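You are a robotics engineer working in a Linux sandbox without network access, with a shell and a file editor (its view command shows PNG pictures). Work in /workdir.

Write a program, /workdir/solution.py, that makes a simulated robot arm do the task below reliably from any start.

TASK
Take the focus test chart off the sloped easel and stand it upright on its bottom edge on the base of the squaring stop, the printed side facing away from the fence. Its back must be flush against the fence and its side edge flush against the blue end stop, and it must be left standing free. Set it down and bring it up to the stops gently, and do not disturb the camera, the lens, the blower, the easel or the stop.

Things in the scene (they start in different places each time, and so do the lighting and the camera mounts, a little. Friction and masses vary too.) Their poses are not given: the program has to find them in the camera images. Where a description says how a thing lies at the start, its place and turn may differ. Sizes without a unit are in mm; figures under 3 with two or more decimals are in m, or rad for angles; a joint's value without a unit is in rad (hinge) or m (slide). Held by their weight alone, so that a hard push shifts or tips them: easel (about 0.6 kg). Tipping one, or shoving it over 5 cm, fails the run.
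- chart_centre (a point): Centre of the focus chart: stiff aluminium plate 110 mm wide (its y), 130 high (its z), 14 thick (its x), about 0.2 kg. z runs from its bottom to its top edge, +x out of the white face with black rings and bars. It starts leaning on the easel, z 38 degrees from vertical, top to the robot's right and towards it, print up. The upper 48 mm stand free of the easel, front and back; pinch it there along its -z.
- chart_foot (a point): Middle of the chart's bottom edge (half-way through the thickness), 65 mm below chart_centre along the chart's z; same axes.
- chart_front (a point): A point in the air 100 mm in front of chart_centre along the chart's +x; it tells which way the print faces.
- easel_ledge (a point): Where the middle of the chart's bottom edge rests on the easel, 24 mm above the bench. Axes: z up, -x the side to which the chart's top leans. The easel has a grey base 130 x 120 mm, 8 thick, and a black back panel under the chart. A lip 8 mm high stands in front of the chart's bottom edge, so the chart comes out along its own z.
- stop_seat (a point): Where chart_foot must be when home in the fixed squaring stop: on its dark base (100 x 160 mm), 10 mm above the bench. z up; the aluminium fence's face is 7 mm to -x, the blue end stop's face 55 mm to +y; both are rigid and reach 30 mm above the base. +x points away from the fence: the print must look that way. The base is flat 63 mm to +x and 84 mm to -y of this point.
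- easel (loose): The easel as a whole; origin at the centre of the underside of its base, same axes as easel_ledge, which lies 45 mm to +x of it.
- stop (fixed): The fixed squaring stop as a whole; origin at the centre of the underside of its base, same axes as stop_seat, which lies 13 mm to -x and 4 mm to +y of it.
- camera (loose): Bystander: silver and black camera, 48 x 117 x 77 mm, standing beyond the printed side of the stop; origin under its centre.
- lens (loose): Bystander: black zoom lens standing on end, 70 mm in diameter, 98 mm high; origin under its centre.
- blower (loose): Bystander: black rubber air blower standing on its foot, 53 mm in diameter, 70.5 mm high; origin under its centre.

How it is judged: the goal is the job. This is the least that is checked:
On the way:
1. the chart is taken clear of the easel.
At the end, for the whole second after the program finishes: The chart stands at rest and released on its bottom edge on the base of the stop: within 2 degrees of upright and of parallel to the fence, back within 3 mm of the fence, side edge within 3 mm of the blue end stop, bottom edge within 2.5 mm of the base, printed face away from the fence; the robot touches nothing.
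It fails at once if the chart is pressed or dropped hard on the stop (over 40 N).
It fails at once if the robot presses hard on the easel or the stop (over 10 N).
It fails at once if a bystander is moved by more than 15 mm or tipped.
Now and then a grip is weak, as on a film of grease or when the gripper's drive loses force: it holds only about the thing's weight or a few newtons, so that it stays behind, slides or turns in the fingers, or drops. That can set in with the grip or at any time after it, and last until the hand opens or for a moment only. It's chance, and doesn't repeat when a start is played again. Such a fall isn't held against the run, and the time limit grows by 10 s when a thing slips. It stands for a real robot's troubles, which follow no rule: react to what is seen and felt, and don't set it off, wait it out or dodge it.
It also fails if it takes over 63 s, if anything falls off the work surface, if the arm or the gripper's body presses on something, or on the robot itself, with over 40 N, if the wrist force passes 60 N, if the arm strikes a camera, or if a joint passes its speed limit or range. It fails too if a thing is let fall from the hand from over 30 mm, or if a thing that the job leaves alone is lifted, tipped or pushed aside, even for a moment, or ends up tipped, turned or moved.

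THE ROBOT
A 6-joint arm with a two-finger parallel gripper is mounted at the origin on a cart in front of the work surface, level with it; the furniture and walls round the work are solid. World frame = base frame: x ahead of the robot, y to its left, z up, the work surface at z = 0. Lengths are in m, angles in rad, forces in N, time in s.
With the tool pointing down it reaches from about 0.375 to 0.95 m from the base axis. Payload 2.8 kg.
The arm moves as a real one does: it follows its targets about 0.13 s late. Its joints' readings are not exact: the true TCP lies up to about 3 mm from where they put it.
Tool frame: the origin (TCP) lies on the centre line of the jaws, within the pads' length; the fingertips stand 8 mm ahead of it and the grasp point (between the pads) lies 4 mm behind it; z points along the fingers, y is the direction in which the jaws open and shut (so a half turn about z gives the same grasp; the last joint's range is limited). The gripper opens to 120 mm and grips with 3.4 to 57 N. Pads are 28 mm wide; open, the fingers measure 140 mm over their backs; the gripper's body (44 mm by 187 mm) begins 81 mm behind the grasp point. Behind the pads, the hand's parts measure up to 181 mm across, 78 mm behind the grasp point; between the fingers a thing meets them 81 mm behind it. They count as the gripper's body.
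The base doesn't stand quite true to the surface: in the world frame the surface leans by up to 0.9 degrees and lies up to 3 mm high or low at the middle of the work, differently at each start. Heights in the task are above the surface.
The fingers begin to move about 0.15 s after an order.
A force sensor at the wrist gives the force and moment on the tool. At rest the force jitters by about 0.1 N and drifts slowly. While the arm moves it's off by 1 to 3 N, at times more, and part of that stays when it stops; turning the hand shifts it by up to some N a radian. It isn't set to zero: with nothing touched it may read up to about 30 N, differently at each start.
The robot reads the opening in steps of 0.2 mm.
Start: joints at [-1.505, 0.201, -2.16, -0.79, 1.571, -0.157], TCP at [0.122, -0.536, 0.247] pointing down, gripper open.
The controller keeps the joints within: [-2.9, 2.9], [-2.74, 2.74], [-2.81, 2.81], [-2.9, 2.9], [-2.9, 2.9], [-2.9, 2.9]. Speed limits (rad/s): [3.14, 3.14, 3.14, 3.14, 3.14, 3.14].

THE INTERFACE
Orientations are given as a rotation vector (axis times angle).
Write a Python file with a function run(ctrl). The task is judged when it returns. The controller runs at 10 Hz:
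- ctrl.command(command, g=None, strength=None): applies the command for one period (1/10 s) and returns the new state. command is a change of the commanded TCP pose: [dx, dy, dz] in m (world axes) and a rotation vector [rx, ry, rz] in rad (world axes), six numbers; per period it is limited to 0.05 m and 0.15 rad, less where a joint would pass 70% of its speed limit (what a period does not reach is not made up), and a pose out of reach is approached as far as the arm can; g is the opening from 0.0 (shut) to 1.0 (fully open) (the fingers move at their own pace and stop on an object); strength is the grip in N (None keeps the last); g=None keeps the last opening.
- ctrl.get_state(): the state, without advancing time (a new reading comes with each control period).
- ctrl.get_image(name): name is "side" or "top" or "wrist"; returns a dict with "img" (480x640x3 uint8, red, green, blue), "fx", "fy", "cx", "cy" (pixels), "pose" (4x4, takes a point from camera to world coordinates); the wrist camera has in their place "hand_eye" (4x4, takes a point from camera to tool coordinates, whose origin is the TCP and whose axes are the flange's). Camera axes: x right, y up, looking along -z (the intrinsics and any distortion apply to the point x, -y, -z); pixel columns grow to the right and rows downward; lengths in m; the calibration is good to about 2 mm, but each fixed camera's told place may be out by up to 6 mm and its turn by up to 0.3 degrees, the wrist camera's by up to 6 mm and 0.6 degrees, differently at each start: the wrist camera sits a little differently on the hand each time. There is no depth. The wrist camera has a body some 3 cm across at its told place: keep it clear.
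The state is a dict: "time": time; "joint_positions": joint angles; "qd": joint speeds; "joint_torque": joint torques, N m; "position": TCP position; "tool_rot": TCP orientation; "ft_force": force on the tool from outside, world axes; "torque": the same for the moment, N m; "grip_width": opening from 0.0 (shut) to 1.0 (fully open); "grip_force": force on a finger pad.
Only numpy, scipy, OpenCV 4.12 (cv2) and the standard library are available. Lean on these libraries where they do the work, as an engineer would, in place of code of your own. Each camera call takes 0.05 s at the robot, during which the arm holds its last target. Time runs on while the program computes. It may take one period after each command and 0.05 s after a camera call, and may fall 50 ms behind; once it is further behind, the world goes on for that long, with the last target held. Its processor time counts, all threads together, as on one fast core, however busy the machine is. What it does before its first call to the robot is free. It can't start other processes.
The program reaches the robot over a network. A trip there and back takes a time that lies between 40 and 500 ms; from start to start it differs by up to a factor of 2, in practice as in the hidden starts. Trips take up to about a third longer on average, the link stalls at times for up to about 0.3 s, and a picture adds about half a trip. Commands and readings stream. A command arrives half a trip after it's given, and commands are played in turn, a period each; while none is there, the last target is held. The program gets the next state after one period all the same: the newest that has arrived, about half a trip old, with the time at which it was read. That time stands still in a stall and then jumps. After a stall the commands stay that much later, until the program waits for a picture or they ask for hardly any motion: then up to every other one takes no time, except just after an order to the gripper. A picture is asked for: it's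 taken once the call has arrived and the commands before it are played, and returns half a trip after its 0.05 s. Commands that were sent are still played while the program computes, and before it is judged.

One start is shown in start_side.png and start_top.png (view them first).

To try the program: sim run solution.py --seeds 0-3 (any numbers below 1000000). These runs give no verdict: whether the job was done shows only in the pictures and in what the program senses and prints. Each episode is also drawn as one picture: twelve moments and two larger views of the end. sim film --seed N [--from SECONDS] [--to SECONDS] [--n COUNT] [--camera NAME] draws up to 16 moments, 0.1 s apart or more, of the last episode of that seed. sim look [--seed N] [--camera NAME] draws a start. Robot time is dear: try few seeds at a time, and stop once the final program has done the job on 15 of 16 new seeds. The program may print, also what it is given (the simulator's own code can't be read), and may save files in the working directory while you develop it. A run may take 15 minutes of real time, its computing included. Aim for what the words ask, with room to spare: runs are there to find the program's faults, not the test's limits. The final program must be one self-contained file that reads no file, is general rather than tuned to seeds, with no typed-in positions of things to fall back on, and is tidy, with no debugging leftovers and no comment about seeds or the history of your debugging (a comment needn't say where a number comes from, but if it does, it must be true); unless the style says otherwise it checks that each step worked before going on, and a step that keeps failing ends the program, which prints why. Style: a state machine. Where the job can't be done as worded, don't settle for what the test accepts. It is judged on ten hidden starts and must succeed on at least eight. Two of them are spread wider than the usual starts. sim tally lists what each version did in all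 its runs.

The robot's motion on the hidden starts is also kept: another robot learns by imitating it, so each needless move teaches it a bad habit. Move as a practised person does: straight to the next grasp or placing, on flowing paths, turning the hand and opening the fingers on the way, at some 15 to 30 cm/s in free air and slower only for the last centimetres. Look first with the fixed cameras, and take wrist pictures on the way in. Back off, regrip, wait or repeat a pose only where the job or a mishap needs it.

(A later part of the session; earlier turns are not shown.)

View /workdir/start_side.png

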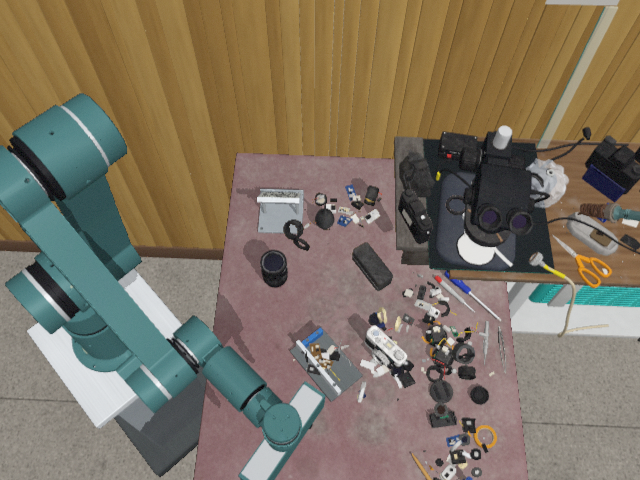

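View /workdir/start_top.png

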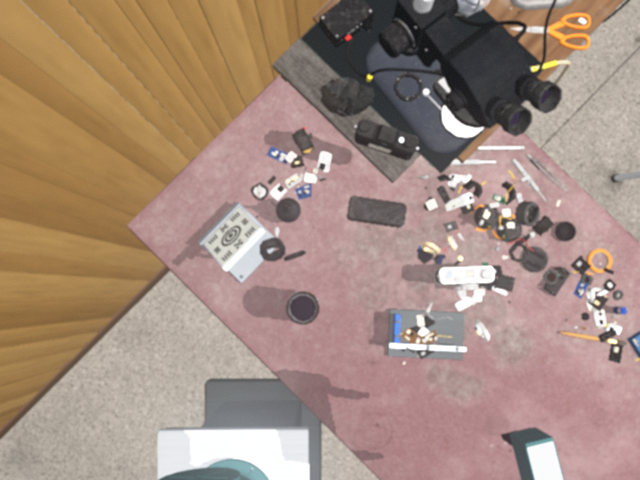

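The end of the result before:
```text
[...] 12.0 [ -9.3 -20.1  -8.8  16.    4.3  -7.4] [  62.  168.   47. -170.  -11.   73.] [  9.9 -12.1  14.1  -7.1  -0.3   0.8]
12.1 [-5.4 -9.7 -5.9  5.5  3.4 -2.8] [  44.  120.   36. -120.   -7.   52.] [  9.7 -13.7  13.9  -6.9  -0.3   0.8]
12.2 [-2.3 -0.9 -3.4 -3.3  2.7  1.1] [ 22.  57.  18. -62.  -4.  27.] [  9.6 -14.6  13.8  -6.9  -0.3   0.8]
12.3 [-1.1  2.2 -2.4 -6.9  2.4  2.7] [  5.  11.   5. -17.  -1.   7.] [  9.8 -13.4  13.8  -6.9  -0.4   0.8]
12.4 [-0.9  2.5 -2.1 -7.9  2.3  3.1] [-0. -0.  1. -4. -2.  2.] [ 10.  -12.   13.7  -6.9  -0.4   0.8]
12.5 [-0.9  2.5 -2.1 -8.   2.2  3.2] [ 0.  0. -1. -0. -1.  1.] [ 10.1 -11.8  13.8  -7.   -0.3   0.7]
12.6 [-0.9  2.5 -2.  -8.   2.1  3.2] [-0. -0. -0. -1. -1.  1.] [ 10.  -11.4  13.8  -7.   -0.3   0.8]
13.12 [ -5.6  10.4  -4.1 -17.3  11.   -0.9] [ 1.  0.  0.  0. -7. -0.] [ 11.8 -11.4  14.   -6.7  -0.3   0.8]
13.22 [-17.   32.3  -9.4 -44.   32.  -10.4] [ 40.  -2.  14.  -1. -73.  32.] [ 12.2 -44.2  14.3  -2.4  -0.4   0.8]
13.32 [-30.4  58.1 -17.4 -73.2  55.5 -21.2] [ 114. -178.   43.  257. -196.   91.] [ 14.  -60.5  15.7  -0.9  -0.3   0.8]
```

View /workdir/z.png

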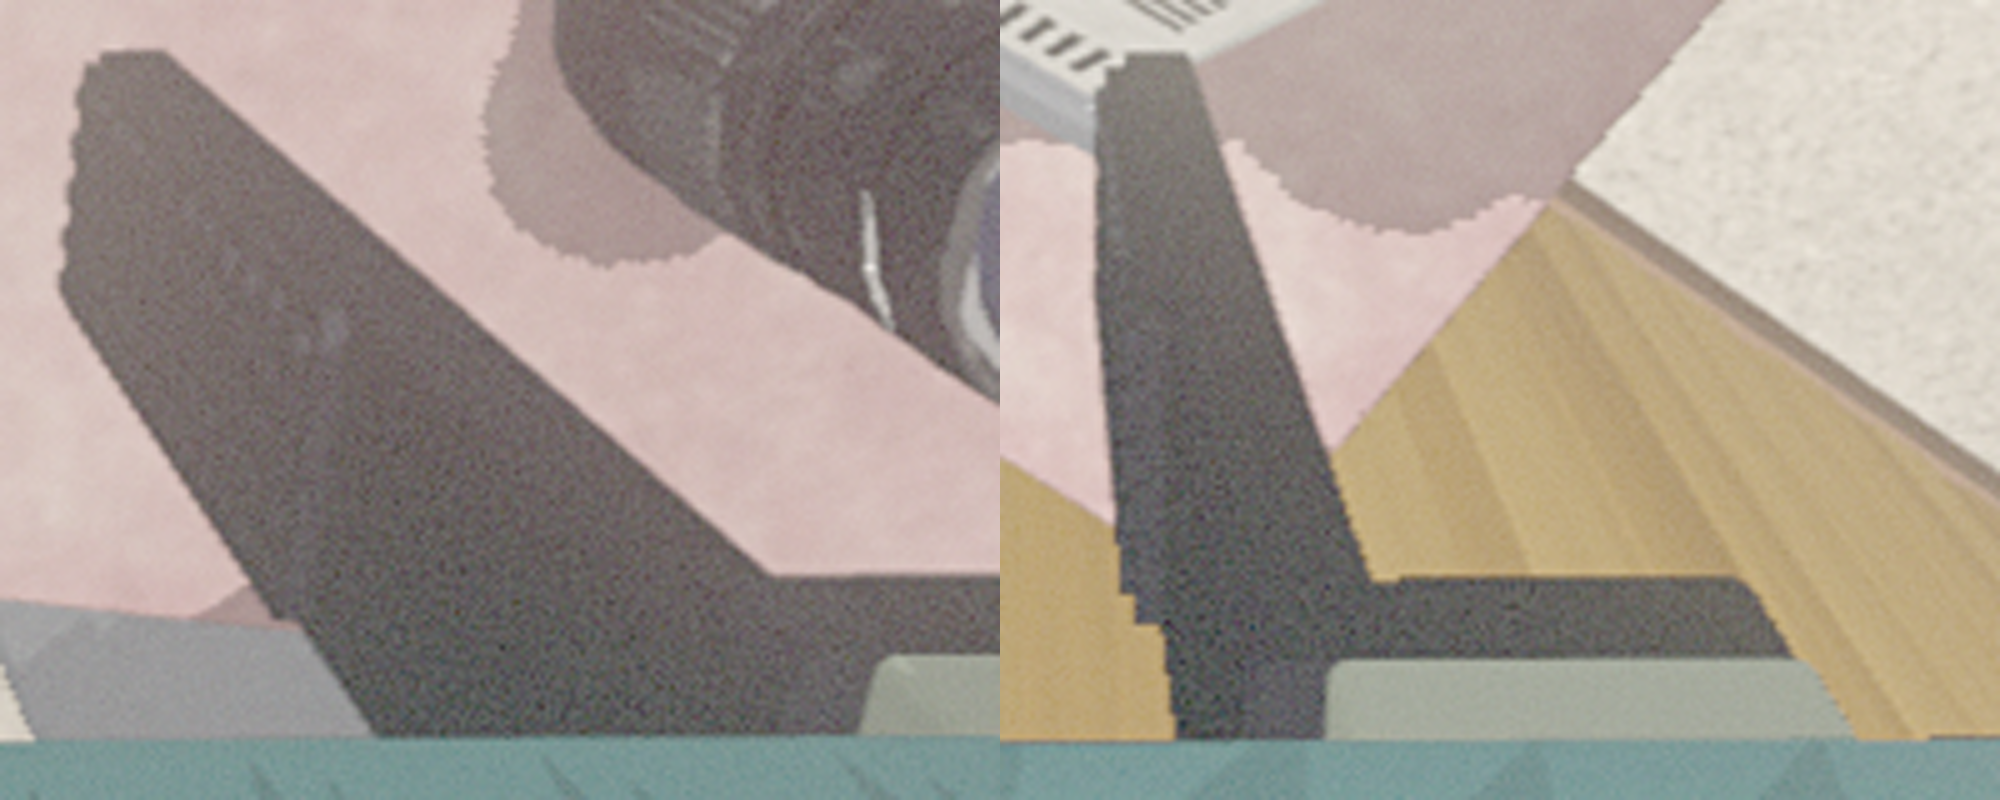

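```bash
cd /workdir; cat > core.py <<'E'
import itertools
from collections import namedtuple

import cv2
import numpy as np
from scipy.optimize import least_squares
from scipy.spatial.transform import Rotation

cv2.setNumThreads(1)
MM, DEG = 1e-3, np.pi / 180


# ------------------------------------------------------------------ geometry

def pose(xyz=(0, 0, 0), rotvec=(0, 0, 0)):
    T = np.eye(4)
    T[:3, :3] = cv2.Rodrigues(np.array(rotvec, float))[0]
    T[:3, 3] = xyz
    return T


def shift(x=0.0, y=0.0, z=0.0):
    """A translation given in mm."""
    return pose(np.array([x, y, z]) * MM)


def turn(x=0.0, y=0.0, z=0.0):
    """A rotation vector given in rad."""
    return pose(rotvec=(x, y, z))


def nudge(T, v):
    """T moved by a translation and a rotation vector in its own axes."""
    return T @ pose(v[:3], v[3:6])


inv = np.linalg.inv


def apply(T, points):
    return points @ T[:3, :3].T + T[:3, 3]


def rotvec(T):
    return Rotation.from_matrix(T[:3, :3]).as_rotvec()


def heading(T):
    """Turn about the vertical of a frame whose y axis is about level."""
    return np.arctan2(-T[0, 1], T[1, 1])


def sigmas(mm, deg):
    return np.r_[np.broadcast_to(mm, 3) * MM, np.broadcast_to(deg, 3) * DEG]


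def grid(*axes):
    return np.stack(np.meshgrid(*axes, indexing="ij"), -1).reshape(-1, len(axes))


def span(half, step):
    return np.arange(-half, half + step / 2, step)


Box = namedtuple("Box", "lo hi")


def box(x, y, z):
    """A box from its three ranges in mm."""
    return Box(*(np.array([x, y, z], float).T * MM))


def blocked(points, eye, solid):
    """Which of the points the box hides from the eye."""
    ray = points - eye
    ray[np.abs(ray) < 1e-9] = 1e-9
    a, b = (solid.lo - eye) / ray, (solid.hi - eye) / ray
    enter, leave = np.minimum(a, b).max(1), np.maximum(a, b).min(1)
    return (enter < leave - 1e-3) & (enter < 0.997) & (leave > 0)


# -------------------------------------------------------------------- vision
# An edge model has a row per sample: point, tangent, and the colour step
# expected from its left side to its right side (zero: any step).

ANY, LIGHTER = np.zeros(3), np.ones(3) / np.sqrt(3)


def line(a, b, step=ANY, pitch=3 * MM):
    a, b = np.asarray(a, float), np.asarray(b, float)
    length = np.linalg.norm(b - a)
    n = max(2, int(length / pitch))
    along = (np.arange(n)[:, None] + 1) / (n + 1)
    return np.hstack([a + along * (b - a), np.tile(np.r_[(b - a) / length, step], (n, 1))])


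def box_edges(solid, eye, thin=0.008):
    """The edges of a box seen from the eye, less creases that lie too close to the outline."""
    corners, rows = np.array(solid), []
    size = solid.hi - solid.lo
    for k in range(3):
        i, j = (k + 1) % 3, (k + 2) % 3
        for si, sj in itertools.product((0, 1), repeat=2):
            a = np.empty(3)
            a[[i, j, k]] = corners[si, i], corners[sj, j], solid.lo[k]
            b = a + np.eye(3)[k] * size[k]
            view = eye - (a + b) / 2
            view /= view @ view
            seen = view[i] * (2 * si - 1) * size[j], view[j] * (2 * sj - 1) * size[i]
            if max(seen) > 0 and not 0 < min(seen) < thin:
                rows.append(line(a, b, pitch=min(3 * MM, size[k] / 10)))
    return np.vstack(rows)


class Shot:
    """A picture with its intrinsics. Frames passed in are object-to-camera."""

    def __init__(self, data):
        self.img = cv2.GaussianBlur(data["img"].astype(np.float32), (0, 0), 0.7)
        self.focal = np.array([data["fx"], -data["fy"]])
        self.centre = np.array([data["cx"], data["cy"]])
        self.pose = data.get("pose")

    def pixels(self, points):
        return self.centre + self.focal * points[..., :2] / -points[..., 2:]

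    def sample(self, uv):
        return cv2.remap(self.img, uv.astype(np.float32), None, cv2.INTER_LINEAR,
                         borderMode=cv2.BORDER_REPLICATE)

    def on_level(self, uv, z):
        """World points at height z under the given pixels."""
        rays = np.c_[(uv - self.centre) / self.focal, -np.ones(len(uv))] @ self.pose[:3, :3].T
        return self.pose[:3, 3] + rays * (z - self.pose[2, 3]) / rays[:, 2:]

    def best(self, frames, points, colours):
        """Index and correlation of the frame in which the coloured points match best."""
        frames = np.asarray(frames, np.float32)
        local = (frames[:, :3].reshape(-1, 4) @ np.c_[points, np.ones(len(points))].T.astype(np.float32))
        x, y, z = local.reshape(len(frames), 3, -1).transpose(1, 0, 2)
        (fx, fy), (cx, cy) = self.focal.tolist(), self.centre.tolist()
        seen = self.sample(np.dstack([cx - fx * x / z, cy - fy * y / z]))
        seen -= np.einsum("nmc->nc", seen)[:, None] / len(points)
        seen = seen.reshape(len(frames), -1)
        model = (colours - colours.mean(0)).ravel().astype(np.float32)
        score = seen @ model / np.sqrt(np.einsum("nm,nm->n", seen, seen) + 25 * model.size)
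        k = int(score.argmax())
        return k, float(score[k] / np.linalg.norm(model))

    def match(self, frame, edges, reach):
        """Look across each edge sample for the picture's edge: points, normals, offsets, found."""
        uv = self.pixels(apply(frame, edges[:, :3]))
        along = self.pixels(apply(frame, edges[:, :3] + MM * edges[:, 3:6])) - uv
        normal = along[:, ::-1] * [-1, 1] / (np.linalg.norm(along, axis=1, keepdims=True) + 1e-9)
        steps = span(reach + 1, 0.5)
        profile = self.sample(uv[:, None] + steps[:, None] * normal[:, None])
        slope = profile[:, 2:] - profile[:, :-2]
        strength = np.where(edges[:, 6:].any(1)[:, None], np.einsum("nmc,nc->nm", slope, edges[:, 6:]),
                            np.linalg.norm(slope, axis=2))
        left, mid, right = strength[:, :-2], strength[:, 1:-1], strength[:, 2:]
        peak = (mid >= left) & (mid > right) & (mid > 7)
        merit = peak * np.sqrt(np.clip(mid, 0, 60)) * np.exp(-(steps[2:-2] / reach) ** 2)
        at = np.arange(len(uv)), merit.argmax(1)
        fine = 0.25 * (left[at] - right[at]) / np.minimum(left[at] - 2 * mid[at] + right[at], -1e-6)
        found = peak[at] & np.all((uv > 2) & (uv < np.array(self.img.shape[1::-1]) - 3), axis=1)
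        offset = (uv * normal).sum(1) + steps[2:-2][at[1]] + fine
        return edges[found, :3], normal[found], offset[found], found


def fit_edges(shot, parts, sigma, reaches):
    """Fit parameters with prior spread sigma so that the parts' edges lie on the picture's.

    A part is (edges, function from the parameters to its frame). Returns the parameters and,
    for each part, the share of its samples that ended on an edge.
    """
    def misfit(x, matches):
        return [(shot.pixels(apply(frame(x), p)) * n).sum(1) - d
                for (_, frame), (p, n, d, _) in zip(parts, matches)]

    def residual(u, matches, scale):
        r = np.concatenate(misfit(u * sigma, matches)) / scale
        return np.r_[np.sign(r) * np.sqrt(np.log1p(r * r)) * scale / EDGE_NOISE, u]

    u = np.zeros(len(sigma))
    for reach in reaches:
        matches = [shot.match(frame(u * sigma), edges, reach) for edges, frame in parts]
        u = least_squares(residual, u, args=(matches, max(0.4, reach / 4)), max_nfev=5,
                          ftol=1e-2, diff_step=None).x
    shares = [np.sum(np.abs(r) < 0.8) / max(1, len(edges))
              for r, (edges, _) in zip(misfit(u * sigma, matches), parts)]
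    return u * sigma, shares


EDGE_NOISE = 0.7
E
cat > calf.py <<'E'
from core import *
import pickle,glob
np.set_printoptions(precision=2,suppress=True,linewidth=200)
D=[pickle.load(open(f,'rb')) for f in sorted(glob.glob('d/s_*.pkl'))]
log,pics=pickle.load(open('d/ex1.pkl','rb'));W=[p for p in pics if p['name']=='wrist']
HE=W[0]['hand_eye'];S=Shot(W[0])
def tri(a,b):
    a=(np.array(a)+.5)/5-.5+[430,265];b=(np.array(b)+.5-[1000,0])/5-.5+[320,265]
    f=lambda X:np.r_[S.pixels(apply(inv(HE),X+[0,.06003,0]))-a,S.pixels(apply(inv(HE),X+[0,.00702,0]))-b]
    return least_squares(f,[0,0,0.]).x*1e3
for a,b in [((165,50),(1188,53)),((105,50),(1128,53)),((58,285),(1093,290)),((275,618),(1135,622)),((770,575),(1372,580)),((885,655),(1335,660)),((378,735),(1176,738))]: print(tri(a,b))
E
python3 calf.py
```

```text
[10.87  5.18  7.26]
[10.88 -0.85  7.25]
[-14.01  -4.21   4.5 ]
[-16.09  -3.06 -42.69]
[ 10.93   7.68 -72.49]
[ 16.05   3.13 -84.87]
[-16.51  -0.94 -54.12]
```

```bash
cd /workdir; cat > calf.py <<'E'
from core import *
import pickle,glob
np.set_printoptions(precision=2,suppress=True,linewidth=200)
D=[pickle.load(open(f,'rb')) for f in sorted(glob.glob('d/s_*.pkl'))]
log,pics=pickle.load(open('d/ex1.pkl','rb'));W=[p for p in pics if p['name']=='wrist']
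HE=W[0]['hand_eye']
views=[(Shot(d['wrist']),i,d['state']['grip_width']) for i,d in enumerate(D)]+[(Shot(W[i]),1,W[i]['state']['grip_width']) for i in (4,5,6,9)]
L0=np.array([[(12.5,2.5,8),(12.5,7.5,8)],[(12.5,8.2,7),(12.5,10.5,-66)],[(-14,0,-40),(-14,0,3)],[(-12,0,6),(9,0,6)],[(12.5,13,-72),(12.5,27,-72)],[(22,-30,-85),(22,30,-85)]],float)
# free directions per line
def model(v):
    L=L0.copy()
    L[0,:,0]+=v[0];L[1,:,0]+=v[0];L[1,0,1]+=v[1];L[1,1,1]+=v[2];L[2,:,1]+=v[3];L[3,:,1]+=v[4];L[3,:,2]+=v[5];L[4,:,0]+=v[6];L[4,:,2]+=v[7];L[5,:,0]+=v[8];L[5,:,2]+=v[9];L[2,:,0]+=v[10];L[0,:,2]+=v[11]
    return L
vs=np.array([2,2,2,1,1,2,2,3,1,2,.3,.3])
NS=[6,16,12,8,6,16]
def edges(L,g):
    out=[]
    for k,(a,b) in enumerate(L):
        def ln(a,b,st):
            t=(np.arange(NS[k])[:,None]+.5)/NS[k];return np.hstack([(a+t*(b-a))*MM,np.tile(np.r_[(b-a)/np.linalg.norm(b-a),st],(NS[k],1))])
        if k==5: out.append(ln(a,b,ANY));continue
        a=a+[0,g*60,0];b=b+[0,g*60,0];m=np.array([1,-1,1])
        out+=[ln(a,b,-LIGHTER),ln(b*m,a*m,-LIGHTER)]
    return np.vstack(out)
sg=sigmas(3,.3)
if __name__=='__main__':
  cam=np.zeros((len(D),6));v=np.zeros(12)
  for s,i,g in views[:len(D)]:
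    x,sh=fit_edges(s,[(edges(L0,g),lambda x:inv(nudge(HE,x)))],sg,(24,12,6,3));cam[i]=x/sg
  for reach in (5,3,2):
    M=[s.match(inv(nudge(HE,cam[i]*sg)),edges(model(v*vs),g),reach) for s,i,g in views]
    def res(u):
        L=model(u[:12]*vs);c=u[12:].reshape(-1,6)
        return np.concatenate([((s.pixels(apply(inv(nudge(HE,c[i]*sg)),edges(L,g)[m[3],:3]))*m[1]).sum(1)-m[2])/.6 for (s,i,g),m in zip(views,M)])
    o=least_squares(lambda u:(lambda r:np.r_[np.sign(r)*np.sqrt(np.log1p(r*r)),u])(res(u)),np.r_[v,cam.ravel()],max_nfev=15);v=o.x[:12];cam=o.x[12:].reshape(-1,6)
    print(np.median(np.abs(res(o.x)))*.6,np.mean([m[3].mean() for m in M]))
  print(model(v*vs).reshape(-1,6));print(cam*sg/sigmas(1,1));print((cam*sg/sigmas(1,1)).mean(0))
  I=[]
  for s,i,g in views[-4:]+views[:2]:
    im=cv2.resize(s.img[260:440,60:600,::-1].astype('u1'),None,fx=2,fy=2)
    for p in s.pixels(apply(inv(nudge(HE,cam[i]*sg)),edges(model(v*vs),g)[:,:3])): cv2.circle(im,tuple(((p-[60,260]+.5)*2).astype(int)),1,(0,255,0),-1)
    I.append(im)
  cv2.imwrite('z.png',np.hstack([np.vstack(I[:3]),np.vstack(I[3:])]))
E
python3 calf.py
```

View /workdir/z.png

```text
0.15098494817698338 0.8800223214285714
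0.1436130495790735 0.8498883928571428
0.14228211739417418 0.8404017857142857
[[ 12.06   2.5    7.84  12.06   7.5    7.84]
 [ 12.06   9.23   7.    12.06  11.29 -66.  ]
 [-13.97   0.13 -40.   -13.97   0.13   3.  ]
 [-12.    -0.     4.92   9.    -0.     4.92]
 [ 13.47  13.   -73.85  13.47  27.   -73.85]
 [ 21.94 -30.   -84.97  21.94  30.   -84.97]]
[[-2.77  2.2  -1.12  0.07 -0.45 -0.25]
 [ 3.75  0.86 -0.53  0.15 -0.17 -0.17]
 [-0.4   2.91  1.56 -0.01  0.21  0.34]
 [-0.67 -1.34 -2.64  0.2  -0.25 -0.06]
 [ 0.15 -1.46 -6.21  0.22 -0.07 -0.39]
 [-1.48 -3.45 -9.2   0.08  0.    0.28]
 [-2.17 -0.15 -4.31  0.11 -0.2  -0.15]
 [ 2.03 -1.67 -1.24  0.4   0.08 -0.23]
 [ 2.15  0.3  -1.02  0.1   0.11  0.4 ]
 [-2.24  0.06 -2.06 -0.35  0.05  0.07]
 [ 3.08  1.25  3.5   0.04 -0.3  -0.14]
 [-0.75  2.61  2.99  0.07  0.38  0.2 ]]
[ 0.06  0.18 -1.69  0.09 -0.05 -0.01]
```

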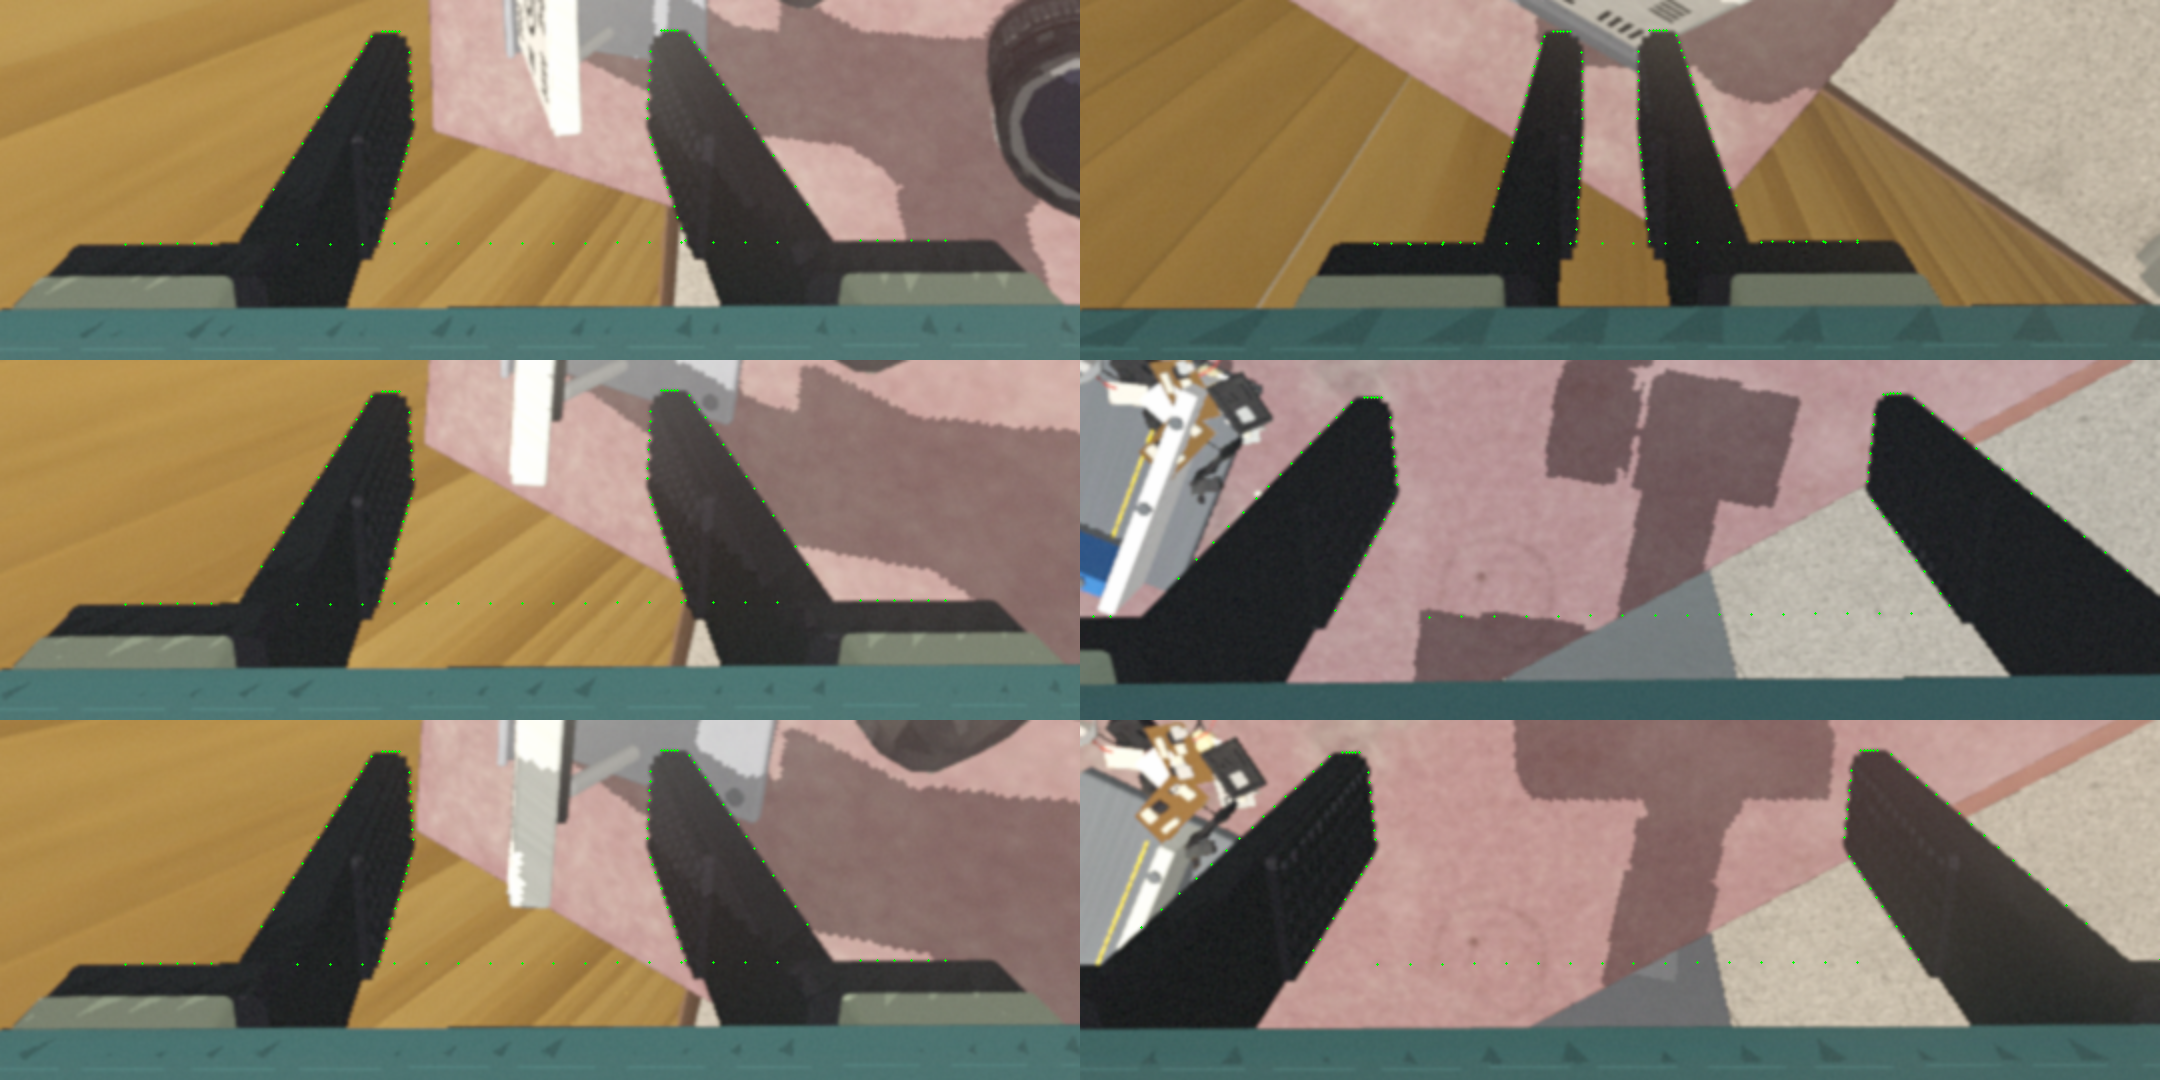

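```bash
cd /workdir; sed -i 's/\[(22,-30,-85),(22,30,-85)\]/[(22,-35,-96),(22,35,-96)]/; s/^vs=.*/vs=np.array([2,2,2,1,1,2,2,3,3,4,.3,.3])/' calf.py; sed -i 's/(12.5,8.2,7),(12.5,10.5,-66)/(12.5,9.2,7),(12.5,11.3,-66)/' calf.py; python3 calf.py
```

```text
0.14815635317404485 0.9821428571428572
0.13626941786026237 0.9670758928571428
0.13126522087321746 0.9542410714285714
[[ 12.01   2.5    7.96  12.01   7.5    7.96]
 [ 12.01   9.21   7.    12.01  11.31 -66.  ]
 [-13.99   0.11 -40.   -13.99   0.11   3.  ]
 [-12.    -0.01   5.12   9.    -0.01   5.12]
 [ 15.33  13.   -76.05  15.33  27.   -76.05]
 [ 18.64 -35.   -90.99  18.64  35.   -90.99]]
[[-2.73  2.21 -1.32  0.06 -0.43 -0.26]
 [ 3.79  0.99 -0.8   0.1  -0.15 -0.17]
 [-0.49  2.96  1.41 -0.04  0.18  0.34]
 [-0.76 -1.24 -2.95  0.16 -0.28 -0.05]
 [-0.04 -4.02  3.95  0.16 -0.09 -0.32]
 [-1.38 -4.61 -4.09 -0.01  0.02  0.27]
 [-2.3  -0.2  -4.55  0.14 -0.25 -0.14]
 [ 2.05 -1.47 -1.61  0.33  0.1  -0.21]
 [ 2.11  0.35 -1.26  0.08  0.09  0.4 ]
 [-2.27  0.07 -2.24 -0.36  0.04  0.05]
 [ 3.06  1.36  3.23 -0.01 -0.31 -0.14]
 [-0.84  2.58  2.79  0.09  0.35  0.2 ]]
[ 0.02 -0.08 -0.62  0.06 -0.06 -0.  ]
```

```bash
cd /workdir; cat > models.py <<'E'
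from core import *

# -------------------------------------------------------------------- models
# Lengths in mm. The chart's frame is chart_centre, the stop's is stop_seat.

CHART = box((-7, 7), (-55, 55), (-65, 65))
PRINT_X = 7.6
PRINT_RINGS = (26, 21, 16, 11, 6)
PRINT_MARKS = (
    [(sy * y, sz * 45, 1.5, 9) for sy in (-1, 1) for sz in (-1, 1) for y in (24, 30, 36, 42)]
    + [(sy * 40, z, 6, 1.5) for sy in (-1, 1) for z in (-9, -3, 3, 9)]
    + [(y, sz * 45 + z, 3, 3) for sz in (-1, 1) for y, z in ((0, 0), (6, 6), (6, -6), (-6, 6), (-6, -6))]
)  # centre y, centre z, half width, half height
EASEL_LEAN, LEDGE_HEIGHT, SEAT_HEIGHT = 38 * DEG, 24, 10

BASE = box((-37, 63), (-84, 76), (-10, 0))
FENCE = box((-17, -7), (-84, 76), (0, 30))
END_STOP = box((-7, 53), (55, 67), (0, 30))

JAW_SPAN = 120
# Outline of one finger in tool axes, y counted from its pad, and the front edge of the palm.
FINGER_OUTLINE = (((12, 2.5, 8), (12, 7.5, 8)), ((12, 9.2, 7), (12, 11.3, -66)),
                  ((-14, 0.1, -40), (-14, 0.1, 3)), ((-12, 0, 5.1), (9, 0, 5.1)),
                  ((15.3, 13, -76), (15.3, 27, -76)))
PALM_EDGE = (18.6, -35, -91), (18.6, 35, -91)


def print_template(blur, pitch):
    """Points on the print and their colours, blurred as a camera would see them."""
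    y, z = np.meshgrid(span(55, 0.5), span(65, 0.5), indexing="ij")
    black = sum(np.hypot(y, z) < r for r in PRINT_RINGS) % 2 == 1
    for cy, cz, hy, hz in PRINT_MARKS:
        black |= (abs(y - cy) < hy + 0.1) & (abs(z - cz) < hz + 0.1)
    white = cv2.GaussianBlur(1.0 - black, (0, 0), 2 * blur)
    keep = np.s_[14:-14:int(2 * pitch), 14:-14:int(2 * pitch)]
    y, z, white = y[keep].ravel(), z[keep].ravel(), white[keep].ravel()
    return np.c_[np.full_like(y, PRINT_X), y, z] * MM, np.outer(white, (1, 1, 1))


def print_edges():
    rows = []
    for cy, cz, hy, hz in PRINT_MARKS:
        ring = [np.array([PRINT_X, cy + a * hy, cz + b * hz]) * MM
                for a, b in ((-1, -1), (1, -1), (1, 1), (-1, 1))]
        rows += [line(ring[k - 1], ring[k], LIGHTER, 5 * MM) for k in range(4)
                 if np.linalg.norm(ring[k - 1] - ring[k]) > 4 * MM]
    for k, r in enumerate(PRINT_RINGS[:2]):
        for a in np.linspace(0, 2 * np.pi, 24, endpoint=False):
            c, s = np.cos(a), np.sin(a)
            rows.append([np.r_[np.array([PRINT_X, r * c, r * s]) * MM, 0, -s, c, LIGHTER * (-1) ** k]])
    return np.vstack(rows)


def stop_template():
    """Points on the stop and on the bench round it, and their rough colours."""
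    def patch(xs, ys, z, colour):
        return np.array([(x, y, z, *colour) for x in xs for y in ys], float)

    along, across = np.arange(-78, 75, 8), np.arange(-32, 62, 10)
    grey, bench = (125, 128, 130), (185, 135, 135)
    rows = np.vstack([patch((-14.5, -12, -9.5), along, 30, (245, 245, 240)),
                      patch(np.arange(-3, 52, 4), (58, 61, 64), 30, (55, 125, 220)),
                      patch((-32, -23, 3, 20, 40, 58), along[:-4], 0, grey),
                      patch((-44, 70), along, -10, bench), patch(across, (-91, 86), -10, bench)])
    return rows[:, :3] * MM, rows[:, 3:]


def hand_edges(opening):
    rows = [line(*np.array(PALM_EDGE) * MM, pitch=5 * MM)]
    for ends in FINGER_OUTLINE:
        a, b = (np.array(ends) + (0, opening / 2, 0)) * MM
        pitch = np.linalg.norm(b - a) / 9
        rows += [line(a, b, -LIGHTER, pitch), line(b * (1, -1, 1), a * (1, -1, 1), -LIGHTER, pitch)]
    return np.vstack(rows)


def hand_boxes(opening):
    """The hand's parts that hide things from the wrist camera, with a margin."""
    inner, outer = opening / 2 - 0.5, opening / 2 + 12
    return [box((-15, 14), (inner, outer), (-90, 9)), box((-15, 14), (-outer, -inner), (-90, 9)),
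            box((-200, 17), (-100, 100), (-140, -75))]


def in_view(points, frame, occluders):
    """Which points of an object are hidden by none of the (frame, box) pairs."""
    clear = np.ones(len(points), bool)
    for other, solid in occluders:
        back = inv(other)
        clear &= ~blocked(apply(back @ frame, points), back[:3, 3], solid)
    return clear


def solid_edges(solids, frame, occluders):
    """The visible edges of an object made of boxes."""
    edges = np.vstack([box_edges(solid, inv(frame)[:3, 3]) for solid in solids])
    return edges[in_view(edges[:, :3], frame, occluders + [(frame, solid) for solid in solids])]


PRINT_FAR, PRINT_NEAR = print_template(2.2, 4), print_template(1.5, 4)
PRINT_EDGES, STOP_TEMPLATE = print_edges(), stop_template()


# ---------------------------------------------------------------- perception

def placements(places, yaws, local=np.eye(4)):
    """World frames for every pair of a place and a turn about the vertical."""
    frames = np.tile([turn(z=yaw) @ local for yaw in yaws], (len(places), 1, 1))
    frames[:, :3, 3] += np.repeat(places, len(yaws), axis=0)
    return frames


def search_near(shot, camera, guess, template, reach, step, yaw_reach, yaw_step):
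    """Best match among level shifts (mm) and turns (degrees) of a guess, and its score."""
    places = guess[:3, 3] + grid(span(reach, step), span(reach, step), [0]) * MM
    frames = placements(places, span(yaw_reach, yaw_step) * DEG, pose(rotvec=rotvec(guess)))
    k, score = shot.best(inv(camera) @ frames, *template)
    return frames[k], score


def peaks(response, count):
    """Pixels of the strongest local maxima."""
    v, u = np.nonzero(response >= cv2.dilate(response, np.ones((5, 5))))
    order = np.argsort(-response[v, u])[:count]
    return np.c_[u, v][order].astype(float)


def find_chart(top, lean=EASEL_LEAN, height=LEDGE_HEIGHT + 65 * np.cos(EASEL_LEAN)):
    """The chart, print up, in the top picture: every dark dot on white is tried as the bullseye."""
    grey = top.img.min(2)
    dots = cv2.morphologyEx(grey, cv2.MORPH_BLACKHAT, np.ones((7, 7)))
    dots = cv2.GaussianBlur(dots, (0, 0), 1) * (cv2.blur(grey, (25, 25)) / 255) ** 3
    face = turn(y=-lean) @ shift(x=-PRINT_X)
    places = top.on_level(peaks(dots, 60), height * MM - face[2, 3])
    frames = placements(places, np.arange(0, 360, 8) * DEG, face)
    k, _ = top.best(inv(top.pose) @ frames, *(a[::2] for a in PRINT_FAR))
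    return search_near(top, top.pose, frames[k], PRINT_FAR, 3, 1, 6, 1.5)


def find_stop(top):
    """The stop in the top picture: every blue spot is tried as the end stop."""
    blue = cv2.GaussianBlur(top.img[..., 2] - top.img[..., 0], (0, 0), 4)
    centre = (END_STOP.lo + END_STOP.hi) / 2 / MM
    places = top.on_level(peaks(blue, 12), (SEAT_HEIGHT + 30) * MM)
    places = (places[:, None] + grid(span(8, 8), span(8, 8), [0]) * MM).reshape(-1, 3)
    frames = placements(places, np.arange(0, 360, 8) * DEG, shift(-centre[0], -centre[1], -30))
    k, _ = top.best(inv(top.pose) @ frames, *STOP_TEMPLATE)
    rough, _ = search_near(top, top.pose, frames[k], STOP_TEMPLATE, 12, 3, 9, 3)
    return search_near(top, top.pose, rough, STOP_TEMPLATE, 3, 1, 3, 1)


def calibrate_wrist(shot, told, opening):
    """The wrist camera's true place on the hand, from the hand's outline in its picture."""
    edges = hand_edges(opening)
    tries = grid(span(6, 1.5), span(6, 1.5), span(4, 4)) * MM
    frames = np.array([inv(told @ pose(t)) for t in tries])
    fingers = edges[edges[:, 6:].any(1)]
    outward = np.cross(fingers[:, 3:6], told[:3, 3] - fingers[:, :3])
    outward *= 1.2 * MM / np.linalg.norm(outward, axis=1, keepdims=True)
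    k, _ = shot.best(frames, np.vstack([fingers[:, :3] + outward, fingers[:, :3] - outward]),
                     np.repeat([[0, 0, 0], [1, 1, 1]], len(fingers), axis=0))
    start = inv(frames[k])
    x, (share,) = fit_edges(shot, [(edges, lambda x: inv(nudge(start, x)))], sigmas(4, 0.3), (8, 4, 2))
    return nudge(start, x), share


def measure_chart(shot, tool, hand_eye, opening, guess):
    """The chart's pose from its print in a wrist picture, and the share of edges that agree."""
    view = inv(tool @ hand_eye)
    hand = [(inv(hand_eye), solid) for solid in hand_boxes(opening)]
    seen = in_view(PRINT_NEAR[0], view @ guess, hand)
    template = PRINT_NEAR[0][seen], PRINT_NEAR[1][seen]
    rough, _ = search_near(shot, inv(view), guess, template, 20, 2, 0, 1)
    rough, _ = search_near(shot, inv(view), rough, template, 2, 1, 4, 1)
    marks = PRINT_EDGES[in_view(PRINT_EDGES[:, :3], view @ rough, hand)]

    def frame(x):
        return view @ nudge(rough, x)

    parts = [(marks, frame), (solid_edges([CHART], view @ rough, hand), frame)]
    x, shares = fit_edges(shot, parts, sigmas(5, (1.5, 1.0, 1.5)), (4, 3, 2, 1.5))
    return nudge(rough, x), shares[0]


def measure_stop(shot, tool, hand_eye, opening, guess, held=None):
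    """The stop's pose from a wrist picture, and the share of edges that agree."""
    view = inv(tool @ hand_eye)
    hiding = [(inv(hand_eye), solid) for solid in hand_boxes(opening)]
    if held is not None:
        hiding.append((inv(hand_eye) @ held, Box(CHART.lo - MM, CHART.hi + MM)))
    rough = guess
    for reach, step, yaw_reach in ((18, 3, 0), (3, 1, 2)):
        seen = in_view(STOP_TEMPLATE[0], view @ rough, hiding)
        template = STOP_TEMPLATE[0][seen], STOP_TEMPLATE[1][seen]
        rough, _ = search_near(shot, inv(view), rough, template, reach, step, yaw_reach, 1)
    edges = solid_edges([BASE, FENCE, END_STOP], view @ rough, hiding)
    x, (share,) = fit_edges(shot, [(edges, lambda x: view @ nudge(rough, x))],
                            sigmas(4, (0.4, 0.4, 1.5)), (5, 3, 2, 1.5))
    return nudge(rough, x), share
E
cat > t1.py <<'E'
from models import *
import pickle,glob,time
np.set_printoptions(precision=2,suppress=True,linewidth=200)
def show(T): return np.r_[T[:3,3]*1e3,Rotation.from_matrix(T[:3,:3]).as_euler('ZYX',degrees=True)]
def draw(s,items,k=3):
    im=cv2.resize(s.img[...,::-1].astype('u1'),None,fx=k,fy=k,interpolation=cv2.INTER_CUBIC)
    for F,P in items:
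        for p in s.pixels(apply(F,P[:,:3])): cv2.circle(im,tuple(((p+.5)*k).astype(int)),1,(0,200,0),-1)
    return im
def toolof(s): return pose(s['position'],s['tool_rot'])
if __name__=='__main__':
  D=[pickle.load(open(f,'rb')) for f in sorted(glob.glob('d/s_*.pkl'))]
  for d in D:
    top=Shot(d['top']);t=time.process_time();c,sc=find_chart(top);t1=time.process_time();s,ss=find_stop(top);t2=time.process_time()
    he,sh=calibrate_wrist(Shot(d['wrist']),d['wrist']['hand_eye'],120.07);t3=time.process_time()
    print(show(c)[[0,1,3]],round(sc,2),show(s)[[0,1,3]],round(ss,2),show(inv(d['wrist']['hand_eye'])@he),round(sh,2),np.diff([t,t1,t2,t3]))
  log,pics=pickle.load(open('d/ex1.pkl','rb'));W=[p for p in pics if p['name']=='wrist']
  top=Shot(D[1]['top']);c,_=find_chart(top);s,_=find_stop(top)
  he,_=calibrate_wrist(Shot(W[0]),W[0]['hand_eye'],120.07);I=[]
  for i in (4,7,8,9):
    t=time.process_time();T=toolof(W[i]['state']);S=Shot(W[i]);c2,sh=measure_chart(S,T,he,W[i]['state']['grip_width']*120,c);print(i,show(c2),sh,time.process_time()-t)
    if i==8:F=inv(T@he)@c2;I.append(draw(S,[(F,PRINT_EDGES),(F,solid_edges([CHART],F,[]))],4)[400:1500,900:1700])
  for i in (1,2,3):
    t=time.process_time();T=toolof(W[i]['state']);S=Shot(W[i]);c2,sh=measure_stop(S,T,he,W[i]['state']['grip_width']*120,s);print(i,show(c2),sh,time.process_time()-t)
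    if i==2:F=inv(T@he)@c2;I.append(draw(S,[(F,solid_edges([BASE,FENCE,END_STOP],F,[]))],4)[400:1500,900:1700])
  cv2.imwrite('z.png',np.hstack(I))
E
OMP_NUM_THREADS=1 python3 t1.py
```

View /workdir/z.png

```text
[550.42  62.39  67.  ] 0.86 [ 370.03 -335.16  -15.  ] 0.87 [-2.72  2.2  -1.28 -0.28 -0.44  0.07] 0.92 [0.19 0.16 0.03]
[598.18  27.22  48.  ] 0.86 [ 370.82 -271.4   -16.  ] 0.95 [ 4.12  0.99 -0.68 -0.18 -0.06  0.12] 0.94 [0.12 0.13 0.03]
[489.12 -94.67  13.  ] 0.85 [ 456.24 -327.82  -30.  ] 0.95 [-0.46  2.85  1.4   0.33  0.18  0.01] 0.93 [0.13 0.12 0.03]
[497.25  19.8   51.  ] 0.88 [ 416.94 -365.18  -16.  ] 0.88 [-0.79 -1.38 -2.99 -0.05 -0.27  0.22] 0.91 [0.12 0.12 0.03]
[556.59  -1.61  61.  ] 0.85 [ 390.55 -288.94  -11.  ] 0.93 [ 0.16 -4.07  3.96 -0.34 -0.04  0.17] 0.96 [0.11 0.13 0.03]
[624.63   8.45  21.  ] 0.86 [ 337.47 -362.14  -24.  ] 0.89 [-1.83 -6.12  0.94  0.33 -0.1   0.05] 0.89 [0.13 0.12 0.02]
[488.19 -35.66  59.5 ] 0.87 [ 330.46 -375.42  -24.  ] 0.88 [-2.39 -0.22 -4.56 -0.13 -0.27  0.15] 0.91 [0.11 0.12 0.03]
[628.98  35.84  43.  ] 0.86 [ 394.29 -232.9   -25.  ] 0.95 [ 2.15 -1.55 -1.59 -0.23  0.13  0.36] 0.94 [0.12 0.13 0.03]
[610.42  19.64  67.  ] 0.84 [ 339.77 -411.22  -26.  ] 0.88 [ 2.08  0.3  -1.3   0.39  0.08  0.1 ] 0.95 [0.12 0.12 0.02]
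[640.84  -3.32  77.  ] 0.85 [ 379.85 -293.9   -32.  ] 0.93 [-2.41 -0.04 -2.29  0.06 -0.   -0.32] 0.9 [0.12 0.13 0.03]
[650.93 -48.44  45.  ] 0.87 [ 341.66 -344.04  -23.  ] 0.85 [ 3.39  1.34  3.24 -0.16 -0.22 -0.  ] 0.98 [0.13 0.09 0.02]
[591.03 -28.51  27.  ] 0.7 [ 373.38 -408.81  -27.  ] 0.82 [-0.92  2.43  2.74  0.2   0.32  0.15] 0.95 [0.11 0.13 0.03]
4 [603.11  25.42  71.61  48.03 -37.28   0.8 ] 0.4609375 0.07931473899999997
7 [601.16  24.06  69.62  47.64 -37.39   0.99] 0.9765625 0.07341236999999978
8 [601.3   23.59  71.69  48.   -37.18   0.78] 0.9140625 0.062453446000000135
9 [604.01  24.49  72.01  48.01 -37.72   0.59] 0.984251968503937 0.06910570299999996
1 [ 376.59 -276.46   11.5   -16.24    0.56   -0.43] 0.9394736842105263 0.03377021899999999
2 [ 376.06 -276.29   10.96  -16.28    0.76   -0.66] 0.91005291005291 0.028807474999999805
3 [ 374.78 -275.06   11.9   -16.22    0.65    0.52] 0.8533653846153846 0.033987192000000555
```

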